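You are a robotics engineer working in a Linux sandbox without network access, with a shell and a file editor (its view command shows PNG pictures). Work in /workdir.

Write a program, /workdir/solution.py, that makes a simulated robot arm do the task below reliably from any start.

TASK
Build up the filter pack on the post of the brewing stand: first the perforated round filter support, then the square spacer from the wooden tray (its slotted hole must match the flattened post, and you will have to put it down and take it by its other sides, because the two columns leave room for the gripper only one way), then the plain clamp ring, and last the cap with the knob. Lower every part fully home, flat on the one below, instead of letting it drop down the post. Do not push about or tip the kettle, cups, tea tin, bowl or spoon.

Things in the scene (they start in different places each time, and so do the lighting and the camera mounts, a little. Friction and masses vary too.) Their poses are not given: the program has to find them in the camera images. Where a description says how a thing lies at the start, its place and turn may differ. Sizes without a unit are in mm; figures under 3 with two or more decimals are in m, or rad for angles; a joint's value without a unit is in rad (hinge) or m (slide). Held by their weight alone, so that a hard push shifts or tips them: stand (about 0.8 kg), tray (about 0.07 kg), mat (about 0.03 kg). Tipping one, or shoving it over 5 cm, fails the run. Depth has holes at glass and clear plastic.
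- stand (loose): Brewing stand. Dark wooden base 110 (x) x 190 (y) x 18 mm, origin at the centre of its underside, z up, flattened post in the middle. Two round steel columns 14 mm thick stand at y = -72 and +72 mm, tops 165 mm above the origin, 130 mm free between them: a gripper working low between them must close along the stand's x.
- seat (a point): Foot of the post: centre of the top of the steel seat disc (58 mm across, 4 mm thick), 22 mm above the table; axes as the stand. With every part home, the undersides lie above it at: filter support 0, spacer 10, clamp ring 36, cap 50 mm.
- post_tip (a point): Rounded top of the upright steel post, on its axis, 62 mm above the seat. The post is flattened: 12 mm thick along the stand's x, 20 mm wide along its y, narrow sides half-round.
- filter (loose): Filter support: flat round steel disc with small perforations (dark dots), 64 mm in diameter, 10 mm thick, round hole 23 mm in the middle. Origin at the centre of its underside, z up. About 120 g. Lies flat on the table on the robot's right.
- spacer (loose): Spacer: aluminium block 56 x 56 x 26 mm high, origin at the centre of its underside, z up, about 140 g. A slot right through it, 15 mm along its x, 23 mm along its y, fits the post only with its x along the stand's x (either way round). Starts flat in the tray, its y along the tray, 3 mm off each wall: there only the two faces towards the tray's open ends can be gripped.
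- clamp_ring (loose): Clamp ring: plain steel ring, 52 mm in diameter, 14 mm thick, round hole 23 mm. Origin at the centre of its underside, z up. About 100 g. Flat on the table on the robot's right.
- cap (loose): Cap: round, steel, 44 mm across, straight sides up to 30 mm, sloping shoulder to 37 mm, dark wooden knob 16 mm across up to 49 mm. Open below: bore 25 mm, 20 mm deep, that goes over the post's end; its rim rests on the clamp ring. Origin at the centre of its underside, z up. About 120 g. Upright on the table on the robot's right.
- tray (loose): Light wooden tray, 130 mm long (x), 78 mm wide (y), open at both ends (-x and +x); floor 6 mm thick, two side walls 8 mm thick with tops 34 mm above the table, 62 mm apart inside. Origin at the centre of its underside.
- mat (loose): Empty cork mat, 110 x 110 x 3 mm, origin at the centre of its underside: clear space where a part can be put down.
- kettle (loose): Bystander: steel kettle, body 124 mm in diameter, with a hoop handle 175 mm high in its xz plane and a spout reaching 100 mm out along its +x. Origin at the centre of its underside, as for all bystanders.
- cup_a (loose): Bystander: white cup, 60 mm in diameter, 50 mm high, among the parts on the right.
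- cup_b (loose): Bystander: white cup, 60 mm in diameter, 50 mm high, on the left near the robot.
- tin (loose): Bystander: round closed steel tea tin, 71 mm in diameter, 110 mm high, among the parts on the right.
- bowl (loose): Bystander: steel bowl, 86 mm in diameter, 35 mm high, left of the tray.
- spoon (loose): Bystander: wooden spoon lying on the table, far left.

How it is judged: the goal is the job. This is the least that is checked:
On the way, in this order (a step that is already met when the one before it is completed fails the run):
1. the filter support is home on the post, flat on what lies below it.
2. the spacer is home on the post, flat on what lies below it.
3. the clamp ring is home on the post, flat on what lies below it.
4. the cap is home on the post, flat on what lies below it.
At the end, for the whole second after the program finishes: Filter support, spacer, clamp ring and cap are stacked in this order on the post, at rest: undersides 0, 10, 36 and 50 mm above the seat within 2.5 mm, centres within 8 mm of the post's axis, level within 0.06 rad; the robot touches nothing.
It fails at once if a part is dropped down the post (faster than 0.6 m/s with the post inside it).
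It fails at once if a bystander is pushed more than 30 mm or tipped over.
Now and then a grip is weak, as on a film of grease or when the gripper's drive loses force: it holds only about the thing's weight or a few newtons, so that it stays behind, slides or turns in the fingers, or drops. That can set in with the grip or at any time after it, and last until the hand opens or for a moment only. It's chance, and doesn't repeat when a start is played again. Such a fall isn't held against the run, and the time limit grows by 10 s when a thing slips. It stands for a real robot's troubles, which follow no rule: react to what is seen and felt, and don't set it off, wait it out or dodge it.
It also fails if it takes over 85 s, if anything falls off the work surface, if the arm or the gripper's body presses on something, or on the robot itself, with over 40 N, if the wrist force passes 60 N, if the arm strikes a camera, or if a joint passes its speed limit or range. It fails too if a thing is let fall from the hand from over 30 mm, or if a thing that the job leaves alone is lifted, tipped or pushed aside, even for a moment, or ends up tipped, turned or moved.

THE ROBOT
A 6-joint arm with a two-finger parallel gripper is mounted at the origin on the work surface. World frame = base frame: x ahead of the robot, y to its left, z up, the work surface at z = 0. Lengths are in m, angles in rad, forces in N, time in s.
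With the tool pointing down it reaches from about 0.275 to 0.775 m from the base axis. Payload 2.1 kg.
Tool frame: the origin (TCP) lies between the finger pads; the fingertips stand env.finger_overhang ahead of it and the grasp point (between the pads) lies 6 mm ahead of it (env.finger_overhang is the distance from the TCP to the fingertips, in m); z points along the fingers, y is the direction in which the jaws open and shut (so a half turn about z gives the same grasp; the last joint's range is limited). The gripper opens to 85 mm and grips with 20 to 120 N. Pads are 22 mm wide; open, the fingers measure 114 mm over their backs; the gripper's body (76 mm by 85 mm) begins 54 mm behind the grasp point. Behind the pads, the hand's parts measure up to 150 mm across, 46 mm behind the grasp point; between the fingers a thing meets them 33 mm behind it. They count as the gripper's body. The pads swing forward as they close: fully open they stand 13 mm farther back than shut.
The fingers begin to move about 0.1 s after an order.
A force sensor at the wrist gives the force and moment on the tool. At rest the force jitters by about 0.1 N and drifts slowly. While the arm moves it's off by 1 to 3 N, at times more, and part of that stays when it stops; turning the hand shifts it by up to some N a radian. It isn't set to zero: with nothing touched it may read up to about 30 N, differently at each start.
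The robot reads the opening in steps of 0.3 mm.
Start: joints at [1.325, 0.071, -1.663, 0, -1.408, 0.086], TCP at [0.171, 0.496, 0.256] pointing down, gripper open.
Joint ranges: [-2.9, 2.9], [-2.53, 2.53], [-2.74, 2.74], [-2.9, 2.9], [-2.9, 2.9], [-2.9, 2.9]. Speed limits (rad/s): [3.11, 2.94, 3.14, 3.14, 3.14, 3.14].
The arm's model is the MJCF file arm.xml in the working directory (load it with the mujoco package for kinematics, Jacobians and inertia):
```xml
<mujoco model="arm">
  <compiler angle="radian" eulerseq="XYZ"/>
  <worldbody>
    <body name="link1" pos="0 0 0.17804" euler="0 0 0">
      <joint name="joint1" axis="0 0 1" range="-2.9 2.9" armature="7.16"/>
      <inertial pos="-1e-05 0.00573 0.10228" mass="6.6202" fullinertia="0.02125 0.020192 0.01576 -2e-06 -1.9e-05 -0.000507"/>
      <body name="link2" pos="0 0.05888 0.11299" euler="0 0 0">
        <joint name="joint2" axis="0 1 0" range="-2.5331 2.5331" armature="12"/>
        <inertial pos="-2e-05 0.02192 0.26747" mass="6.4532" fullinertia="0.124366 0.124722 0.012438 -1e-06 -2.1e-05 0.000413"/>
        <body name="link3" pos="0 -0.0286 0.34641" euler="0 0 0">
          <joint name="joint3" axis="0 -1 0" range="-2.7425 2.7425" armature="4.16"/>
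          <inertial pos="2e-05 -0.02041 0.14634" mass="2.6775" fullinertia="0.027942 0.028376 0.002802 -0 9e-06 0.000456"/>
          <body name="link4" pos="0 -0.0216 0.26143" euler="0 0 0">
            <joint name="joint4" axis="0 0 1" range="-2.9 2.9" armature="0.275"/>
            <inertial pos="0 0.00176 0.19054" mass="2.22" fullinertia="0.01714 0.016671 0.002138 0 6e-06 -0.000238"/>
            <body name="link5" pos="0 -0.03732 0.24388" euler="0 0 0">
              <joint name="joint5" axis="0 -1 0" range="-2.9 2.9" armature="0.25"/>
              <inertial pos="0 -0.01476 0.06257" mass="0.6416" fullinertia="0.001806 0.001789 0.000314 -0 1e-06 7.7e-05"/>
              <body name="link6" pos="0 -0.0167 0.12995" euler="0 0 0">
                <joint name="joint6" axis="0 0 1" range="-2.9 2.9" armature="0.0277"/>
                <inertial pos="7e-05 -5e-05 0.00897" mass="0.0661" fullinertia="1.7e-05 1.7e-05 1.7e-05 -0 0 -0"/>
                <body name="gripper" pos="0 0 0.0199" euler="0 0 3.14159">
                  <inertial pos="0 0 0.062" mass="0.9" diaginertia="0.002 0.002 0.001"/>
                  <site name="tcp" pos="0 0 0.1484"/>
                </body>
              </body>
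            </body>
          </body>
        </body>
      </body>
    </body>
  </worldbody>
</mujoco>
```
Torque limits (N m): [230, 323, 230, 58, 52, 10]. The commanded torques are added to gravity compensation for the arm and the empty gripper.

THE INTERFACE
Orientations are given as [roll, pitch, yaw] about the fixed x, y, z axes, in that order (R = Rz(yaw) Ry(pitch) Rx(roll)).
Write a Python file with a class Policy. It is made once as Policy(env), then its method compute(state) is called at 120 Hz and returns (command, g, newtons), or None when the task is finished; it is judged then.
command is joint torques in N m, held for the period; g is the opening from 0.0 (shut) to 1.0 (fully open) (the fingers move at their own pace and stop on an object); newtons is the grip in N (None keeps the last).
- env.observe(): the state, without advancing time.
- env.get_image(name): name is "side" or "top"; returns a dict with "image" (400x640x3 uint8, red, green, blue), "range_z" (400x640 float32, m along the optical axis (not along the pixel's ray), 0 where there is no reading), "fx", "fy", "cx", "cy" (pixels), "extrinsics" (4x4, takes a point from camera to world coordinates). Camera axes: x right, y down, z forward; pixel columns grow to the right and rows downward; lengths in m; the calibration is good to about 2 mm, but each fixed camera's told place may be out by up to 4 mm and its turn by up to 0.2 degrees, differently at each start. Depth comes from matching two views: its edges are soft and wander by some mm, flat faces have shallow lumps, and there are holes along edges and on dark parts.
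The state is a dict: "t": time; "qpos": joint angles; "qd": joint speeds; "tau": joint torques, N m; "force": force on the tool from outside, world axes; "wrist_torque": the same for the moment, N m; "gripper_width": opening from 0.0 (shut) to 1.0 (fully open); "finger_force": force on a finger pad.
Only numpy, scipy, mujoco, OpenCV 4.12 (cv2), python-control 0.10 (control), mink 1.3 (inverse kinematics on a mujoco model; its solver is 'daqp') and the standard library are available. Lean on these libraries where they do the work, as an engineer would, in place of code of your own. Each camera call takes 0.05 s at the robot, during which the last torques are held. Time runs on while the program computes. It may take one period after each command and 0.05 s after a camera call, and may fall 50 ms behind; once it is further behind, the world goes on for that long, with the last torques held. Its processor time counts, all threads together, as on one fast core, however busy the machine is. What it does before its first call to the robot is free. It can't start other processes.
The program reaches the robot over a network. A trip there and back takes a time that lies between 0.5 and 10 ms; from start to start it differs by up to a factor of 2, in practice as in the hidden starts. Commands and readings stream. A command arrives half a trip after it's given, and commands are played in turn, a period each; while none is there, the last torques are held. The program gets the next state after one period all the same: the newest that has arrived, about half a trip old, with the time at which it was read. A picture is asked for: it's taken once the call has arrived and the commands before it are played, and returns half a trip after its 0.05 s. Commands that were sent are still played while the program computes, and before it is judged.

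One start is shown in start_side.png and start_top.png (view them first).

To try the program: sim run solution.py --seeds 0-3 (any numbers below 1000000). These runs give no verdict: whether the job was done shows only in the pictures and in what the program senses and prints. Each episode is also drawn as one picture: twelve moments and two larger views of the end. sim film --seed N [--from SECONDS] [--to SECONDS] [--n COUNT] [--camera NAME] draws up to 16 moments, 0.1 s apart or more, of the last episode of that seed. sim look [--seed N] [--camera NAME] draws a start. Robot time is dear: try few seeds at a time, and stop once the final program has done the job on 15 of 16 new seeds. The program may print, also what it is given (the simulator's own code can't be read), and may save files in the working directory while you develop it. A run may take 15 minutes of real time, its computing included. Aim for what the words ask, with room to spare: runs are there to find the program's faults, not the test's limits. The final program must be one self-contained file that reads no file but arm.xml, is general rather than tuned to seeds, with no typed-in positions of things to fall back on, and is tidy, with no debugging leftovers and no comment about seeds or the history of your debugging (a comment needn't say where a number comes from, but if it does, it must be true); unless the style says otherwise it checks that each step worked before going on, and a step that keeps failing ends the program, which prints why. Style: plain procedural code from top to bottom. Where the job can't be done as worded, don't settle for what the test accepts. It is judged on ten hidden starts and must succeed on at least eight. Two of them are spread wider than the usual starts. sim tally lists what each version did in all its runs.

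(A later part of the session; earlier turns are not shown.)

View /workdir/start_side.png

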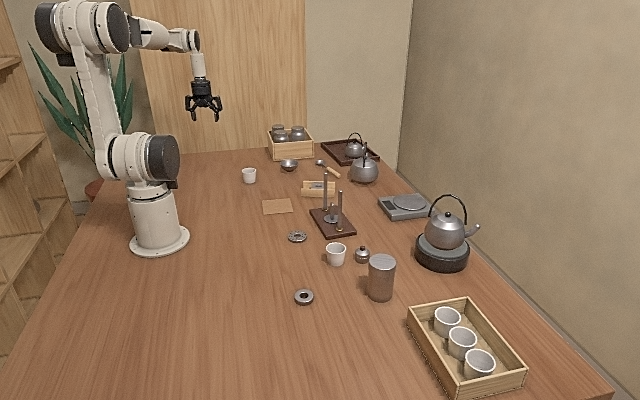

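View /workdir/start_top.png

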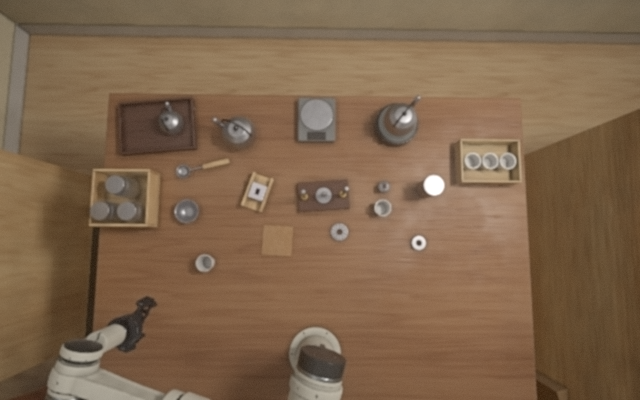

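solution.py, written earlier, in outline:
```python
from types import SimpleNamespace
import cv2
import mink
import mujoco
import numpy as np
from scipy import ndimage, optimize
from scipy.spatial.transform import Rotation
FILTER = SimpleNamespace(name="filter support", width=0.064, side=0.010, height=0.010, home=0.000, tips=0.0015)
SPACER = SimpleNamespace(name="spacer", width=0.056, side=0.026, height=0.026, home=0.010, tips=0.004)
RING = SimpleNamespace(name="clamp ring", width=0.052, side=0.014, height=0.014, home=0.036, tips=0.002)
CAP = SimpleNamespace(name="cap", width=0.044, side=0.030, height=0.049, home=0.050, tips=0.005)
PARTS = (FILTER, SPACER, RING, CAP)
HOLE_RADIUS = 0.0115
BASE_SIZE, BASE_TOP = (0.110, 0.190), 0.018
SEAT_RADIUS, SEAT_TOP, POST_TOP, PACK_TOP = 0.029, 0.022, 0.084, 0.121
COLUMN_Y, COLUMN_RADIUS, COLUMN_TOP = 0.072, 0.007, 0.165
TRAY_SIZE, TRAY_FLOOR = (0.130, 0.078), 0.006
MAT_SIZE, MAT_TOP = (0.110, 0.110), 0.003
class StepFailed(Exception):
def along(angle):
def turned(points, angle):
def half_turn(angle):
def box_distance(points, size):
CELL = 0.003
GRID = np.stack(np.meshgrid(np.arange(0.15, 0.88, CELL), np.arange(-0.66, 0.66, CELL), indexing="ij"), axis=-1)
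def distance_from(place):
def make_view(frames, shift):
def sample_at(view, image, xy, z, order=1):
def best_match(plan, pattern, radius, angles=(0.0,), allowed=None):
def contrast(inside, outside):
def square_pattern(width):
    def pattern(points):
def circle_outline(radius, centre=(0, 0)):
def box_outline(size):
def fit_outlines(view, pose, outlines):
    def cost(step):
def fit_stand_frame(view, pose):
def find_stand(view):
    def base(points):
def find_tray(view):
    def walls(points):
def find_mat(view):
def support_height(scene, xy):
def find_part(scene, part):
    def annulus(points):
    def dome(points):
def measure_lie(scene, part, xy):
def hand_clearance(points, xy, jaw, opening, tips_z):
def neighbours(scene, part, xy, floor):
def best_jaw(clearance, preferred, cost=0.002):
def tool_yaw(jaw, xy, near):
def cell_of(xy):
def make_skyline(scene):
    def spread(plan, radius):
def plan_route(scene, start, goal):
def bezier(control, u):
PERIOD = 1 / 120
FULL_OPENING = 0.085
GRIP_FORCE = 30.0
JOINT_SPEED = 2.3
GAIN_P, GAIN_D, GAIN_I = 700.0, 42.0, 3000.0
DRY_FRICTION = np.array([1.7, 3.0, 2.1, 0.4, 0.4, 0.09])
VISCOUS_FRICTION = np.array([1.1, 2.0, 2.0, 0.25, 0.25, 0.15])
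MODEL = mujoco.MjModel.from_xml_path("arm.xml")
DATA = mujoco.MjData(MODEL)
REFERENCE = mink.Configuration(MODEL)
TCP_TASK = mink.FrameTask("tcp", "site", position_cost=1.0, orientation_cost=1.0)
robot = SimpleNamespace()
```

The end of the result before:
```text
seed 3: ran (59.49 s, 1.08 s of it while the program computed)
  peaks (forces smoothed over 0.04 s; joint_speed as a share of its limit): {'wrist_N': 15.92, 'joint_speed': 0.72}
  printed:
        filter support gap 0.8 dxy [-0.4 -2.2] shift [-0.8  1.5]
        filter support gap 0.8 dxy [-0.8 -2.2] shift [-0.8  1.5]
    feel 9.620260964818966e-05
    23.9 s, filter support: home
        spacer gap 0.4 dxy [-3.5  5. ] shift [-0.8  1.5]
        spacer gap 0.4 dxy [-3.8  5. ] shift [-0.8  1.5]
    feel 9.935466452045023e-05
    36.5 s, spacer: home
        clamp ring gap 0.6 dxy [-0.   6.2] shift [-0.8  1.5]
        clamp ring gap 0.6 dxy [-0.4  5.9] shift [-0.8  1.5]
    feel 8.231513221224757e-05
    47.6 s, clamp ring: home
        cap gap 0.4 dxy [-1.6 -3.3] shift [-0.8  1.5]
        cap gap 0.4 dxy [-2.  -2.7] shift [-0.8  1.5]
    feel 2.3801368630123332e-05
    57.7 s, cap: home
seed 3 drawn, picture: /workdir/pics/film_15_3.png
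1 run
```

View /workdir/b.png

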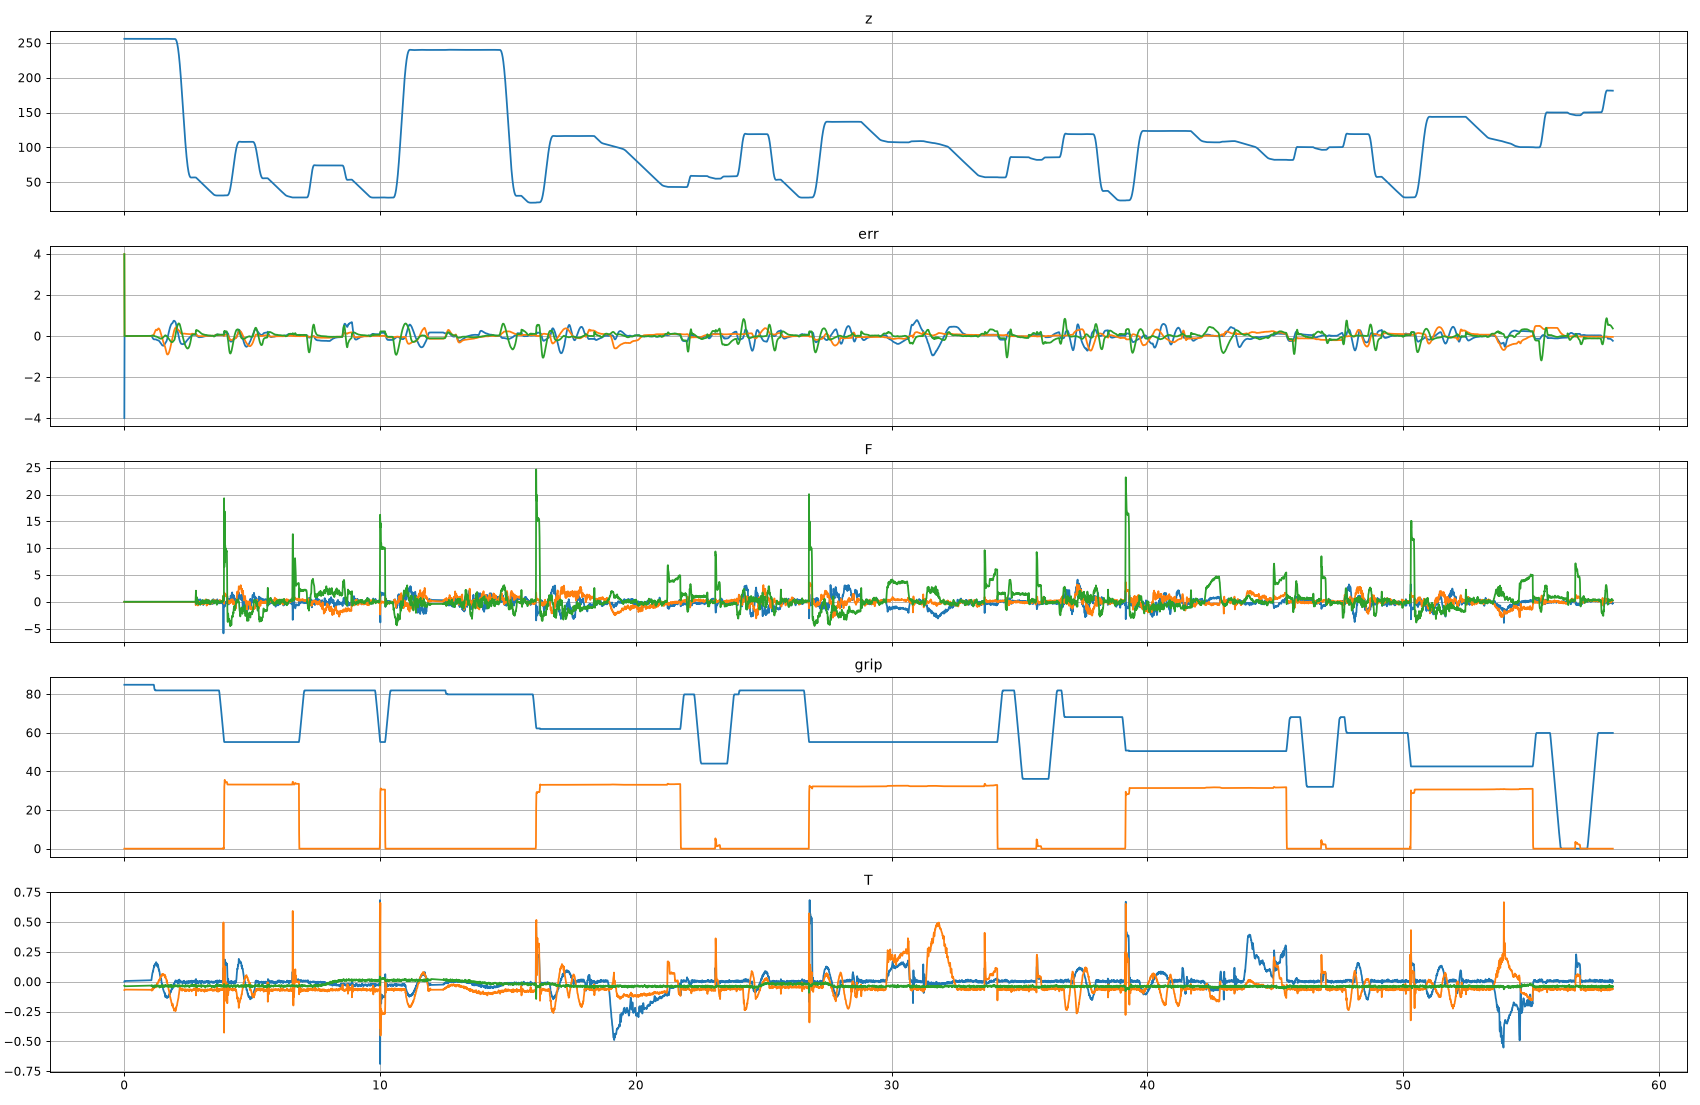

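```bash
cd /workdir; cat > t2.py <<'E'
import pickle,solution as S
from solution import *
np.set_printoptions(precision=1,suppress=True,linewidth=200)
for s in range(10):
    d=pickle.load(open(f'data/s{s}.pkl','rb')); it=iter(d['top'])
    robot.opening=.085; robot.env=SimpleNamespace(get_image=lambda n:next(it),finger_overhang=.025)
    sc=SimpleNamespace(shift=np.zeros(2),poses={}); list(survey(sc)); o=[]
    for p in PARTS:
        xy=sc.poses[p.name][:2]; fl=support_height(sc,xy); ring=circle_outline((p.width/2+HOLE_RADIUS)/2)[0]
        c=np.linalg.lstsq(np.c_[ring,np.ones(40)],sample_at(sc.view,sc.view.height,xy+ring,fl+p.side),rcond=None)[0]
        pts=neighbours(sc,p,xy,fl); cl=lambda j:hand_clearance(pts,xy,j,open_width(p),fl+p.tips)
        o.append('sl %.2f dz %5.1f cl %4.1f re %.1f|'%(np.hypot(*c[:2]),(c[2]-fl-p.side)*1e3,cl(best_jaw(cl,0))*1e3,np.linalg.norm(find_part(sc,p)[:2]-xy)*1e3))
    print(s,*o,(sc.stand-sc.stand_frame)*1e3)
E
OPENBLAS_NUM_THREADS=1 python t2.py
cat > inj2.py <<'E'
_P2=Policy; _co=close_on; _drop=[]; _done=set(); _rng=np.random.default_rng()
def close_on(part):
    yield from _co(part)
    if part.name not in _done and (part is not SPACER or robot.state['t']>15) and part.name in _which:
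        _done.add(part.name); _drop[:]=[robot.state['t']+_rng.uniform(.8,2.7)]
_which=list(_rng.permutation([p.name for p in PARTS])[:3])
class Policy(_P2):
    def compute(self,st):
        c=super().compute(st)
        if c is not None and _drop and 0<st['t']-_drop[0]<.1 and robot.held:
            if st['t']-_drop[0]<.009: print('   INJECT',st['t'],(turned(robot.tcp[:2]-_S[0].stand[:2],-_S[0].stand[2])*1e3).round(),robot.tcp.round(3))
            c=(c[0],(robot.held+.005)/.085,c[2])
        return c
E
cat solution.py hook.py inj2.py > dev.py; rm data/r_*; sim run dev.py --seeds 4-6
```

```text
0 sl 0.06 dz  -0.7 cl 30.0 re 0.0| sl 0.17 dz  -2.6 cl 14.0 re 0.0| sl 0.07 dz  -1.9 cl 26.2 re 0.0| sl 0.25 dz  -3.2 cl 23.9 re 0.0| [0.6 0.3 0. ]
1 sl 0.13 dz  -1.6 cl 30.0 re 0.0| sl 0.00 dz  -2.2 cl 14.9 re 0.0| sl 0.05 dz  -2.2 cl 30.0 re 0.0| sl 0.30 dz  -1.8 cl 13.4 re 0.0| [ 0.9 -1.2  0.5]
2 sl 0.04 dz  -1.9 cl 30.0 re 0.0| sl 0.07 dz  -0.2 cl 14.3 re 0.0| sl 0.04 dz  -2.6 cl 30.0 re 0.0| sl 0.54 dz   0.6 cl 20.5 re 0.0| [0.7 0.3 0. ]
3 sl 0.09 dz  -0.1 cl 21.3 re 0.0| sl 0.04 dz  -0.8 cl 15.0 re 0.0| sl 0.07 dz  -3.1 cl 30.0 re 0.0| sl 0.30 dz  -2.0 cl 18.0 re 0.0| [ 0.2 -0.6  0.4]
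4 sl 0.08 dz   0.4 cl 30.0 re 0.0| sl 0.09 dz  -2.0 cl 12.1 re 0.0| sl 0.06 dz  -2.2 cl 30.0 re 0.0| sl 0.54 dz  -1.5 cl 11.0 re 0.0| [ 0.6  0.4 -0.2]
5 sl 0.07 dz   0.5 cl 30.0 re 0.0| sl 0.12 dz  -1.9 cl 15.5 re 0.0| sl 0.11 dz  -4.6 cl 30.0 re 0.0| sl 0.64 dz  -1.7 cl 18.1 re 0.0| [-0.1 -0.   0.8]
6 sl 0.03 dz   0.3 cl 30.0 re 0.0| sl 0.12 dz  -0.4 cl 10.6 re 0.0| sl 0.01 dz  -1.9 cl 30.0 re 0.0| sl 0.26 dz  -2.1 cl 15.2 re 0.0| [ 0.6 -0.4 -0.1]
7 sl 0.08 dz  -0.9 cl 30.0 re 0.0| sl 0.11 dz  -1.4 cl 13.5 re 0.0| sl 0.05 dz  -2.5 cl 30.0 re 0.0| sl 0.09 dz  -4.0 cl 26.4 re 0.0| [-0.2  0.2 -0.2]
8 sl 0.06 dz  -0.7 cl 30.0 re 0.0| sl 0.05 dz  -3.2 cl 12.5 re 0.0| sl 0.23 dz  -1.0 cl 30.0 re 0.0| sl 0.09 dz  -7.3 cl 30.0 re 0.0| [ 0.3 -0.3  0.1]
9 sl 0.02 dz  -1.8 cl 19.5 re 0.0| sl 0.03 dz  -0.8 cl 12.9 re 0.0| sl 0.12 dz  -0.8 cl 23.1 re 0.0| sl 0.28 dz  -1.7 cl 21.0 re 0.0| [ 0.1 -1.   0.4]
seed 4: ran (59.19 s, 1.21 s of it while the program computed)
  peaks (forces smoothed over 0.04 s; joint_speed as a share of its limit): {'wrist_N': 17.16, 'joint_speed': 0.76}
  printed:
        grip spacer [0.605 0.301] clear 8.3 floor 6.0
       INJECT 19.3167 [0. 0.] [0.627 0.033 0.116]
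    19.6 s, filter support: it slipped from the fingers
        filter support gap 0.1 dxy [0.2 0.1] shift [2.8 1.2]
    24.1 s, filter support: home
       INJECT 28.8833 [-35.  -0.] [0.594 0.043 0.137]
    29.2 s, spacer: it slipped from the fingers
        spacer gap 0.1 dxy [0.1 0.1] shift [2.8 1.2]
    33.7 s, spacer: home
    37.5 s, clamp ring: the grip went weak
        clamp ring gap 0.6 dxy [0.1 0. ] shift [2.8 1.2]
        clamp ring gap 0.6 dxy [0.1 0. ] shift [2.8 1.2]
    48.5 s, clamp ring: home
       INJECT 53.65 [0. 0.] [0.627 0.033 0.144]
    53.9 s, cap: it slipped from the fingers
        cap gap 0.0 dxy [0. 0.] shift [2.8 1.2]
    57.4 s, cap: home
seed 5: ran (62.49 s, 1.21 s of it while the program computed)
  peaks (forces smoothed over 0.04 s; joint_speed as a share of its limit): {'wrist_N': 13.76, 'joint_speed': 0.72}
  printed:
       INJECT 17.6083 [-27.  -0.] [0.661 0.141 0.116]
    17.9 s, filter support: it slipped from the fingers
        filter support gap 0.1 dxy [0.2 0.1] shift [0.6 0.3]
    22.4 s, filter support: home
        spacer gap 0.3 dxy [0.1 0. ] shift [0.6 0.3]
        spacer gap 0.3 dxy [0.1 0. ] shift [0.6 0.3]
    31.4 s, spacer: home
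       INJECT 36.7 [-72.  -0.] [0.616 0.147 0.124]
    37.1 s, clamp ring: it slipped from the fingers
        clamp ring gap 0.6 dxy [0.  0.1] shift [0.6 0.3]
        clamp ring gap 0.6 dxy [0.1 0.1] shift [0.6 0.3]
    51.2 s, clamp ring: home
       INJECT 56.975 [0. 0.] [0.687 0.137 0.144]
       INJECT 56.9833 [0. 0.] [0.687 0.137 0.144]
    57.2 s, cap: it slipped from the fingers
        cap gap 0.0 dxy [0. 0.] shift [0.6 0.3]
    60.7 s, cap: home
seed 6: ran (66.58 s, 1.41 s of it while the program computed)
  peaks (forces smoothed over 0.04 s; joint_speed as a share of its limit): {'wrist_N': 18.84, 'joint_speed': 0.72}
  printed:
        grip spacer [0.469 0.361] clear 9.5 floor 6.0
        filter support gap 1.0 dxy [0.1 0. ] shift [1.3 2.5]
        filter support gap 1.0 dxy [0. 0.] shift [1.3 2.5]
    22.6 s, filter support: home
       INJECT 27.7833 [-95.   0.] [0.56  0.082 0.137]
       INJECT 27.7917 [-94.   0.] [0.561 0.082 0.137]
    28.1 s, spacer: it slipped from the fingers
        spacer gap 0.3 dxy [ 0.1 -0. ] shift [1.3 2.5]
        spacer gap 0.3 dxy [0. 0.] shift [1.3 2.5]
    39.1 s, spacer: home
       INJECT 43.675 [-111.  -17.] [0.543 0.067 0.124]
    44.0 s, clamp ring: it slipped from the fingers
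        clamp ring gap 0.5 dxy [0.1 0. ] shift [1.3 2.5]
        clamp ring gap 0.5 dxy [0. 0.] shift [1.3 2.5]
    55.0 s, clamp ring: home
       INJECT 60.9833 [-7. -0.] [0.648 0.074 0.181]
    61.4 s, cap: it slipped from the fingers
        cap gap 0.0 dxy [0.1 0.1] shift [1.3 2.5]
    64.8 s, cap: home
seed 4 drawn, picture: /workdir/pics/film_18_4.png
seed 5 drawn, picture: /workdir/pics/film_18_5.png
seed 6 drawn, picture: /workdir/pics/film_18_6.png
3 run
```

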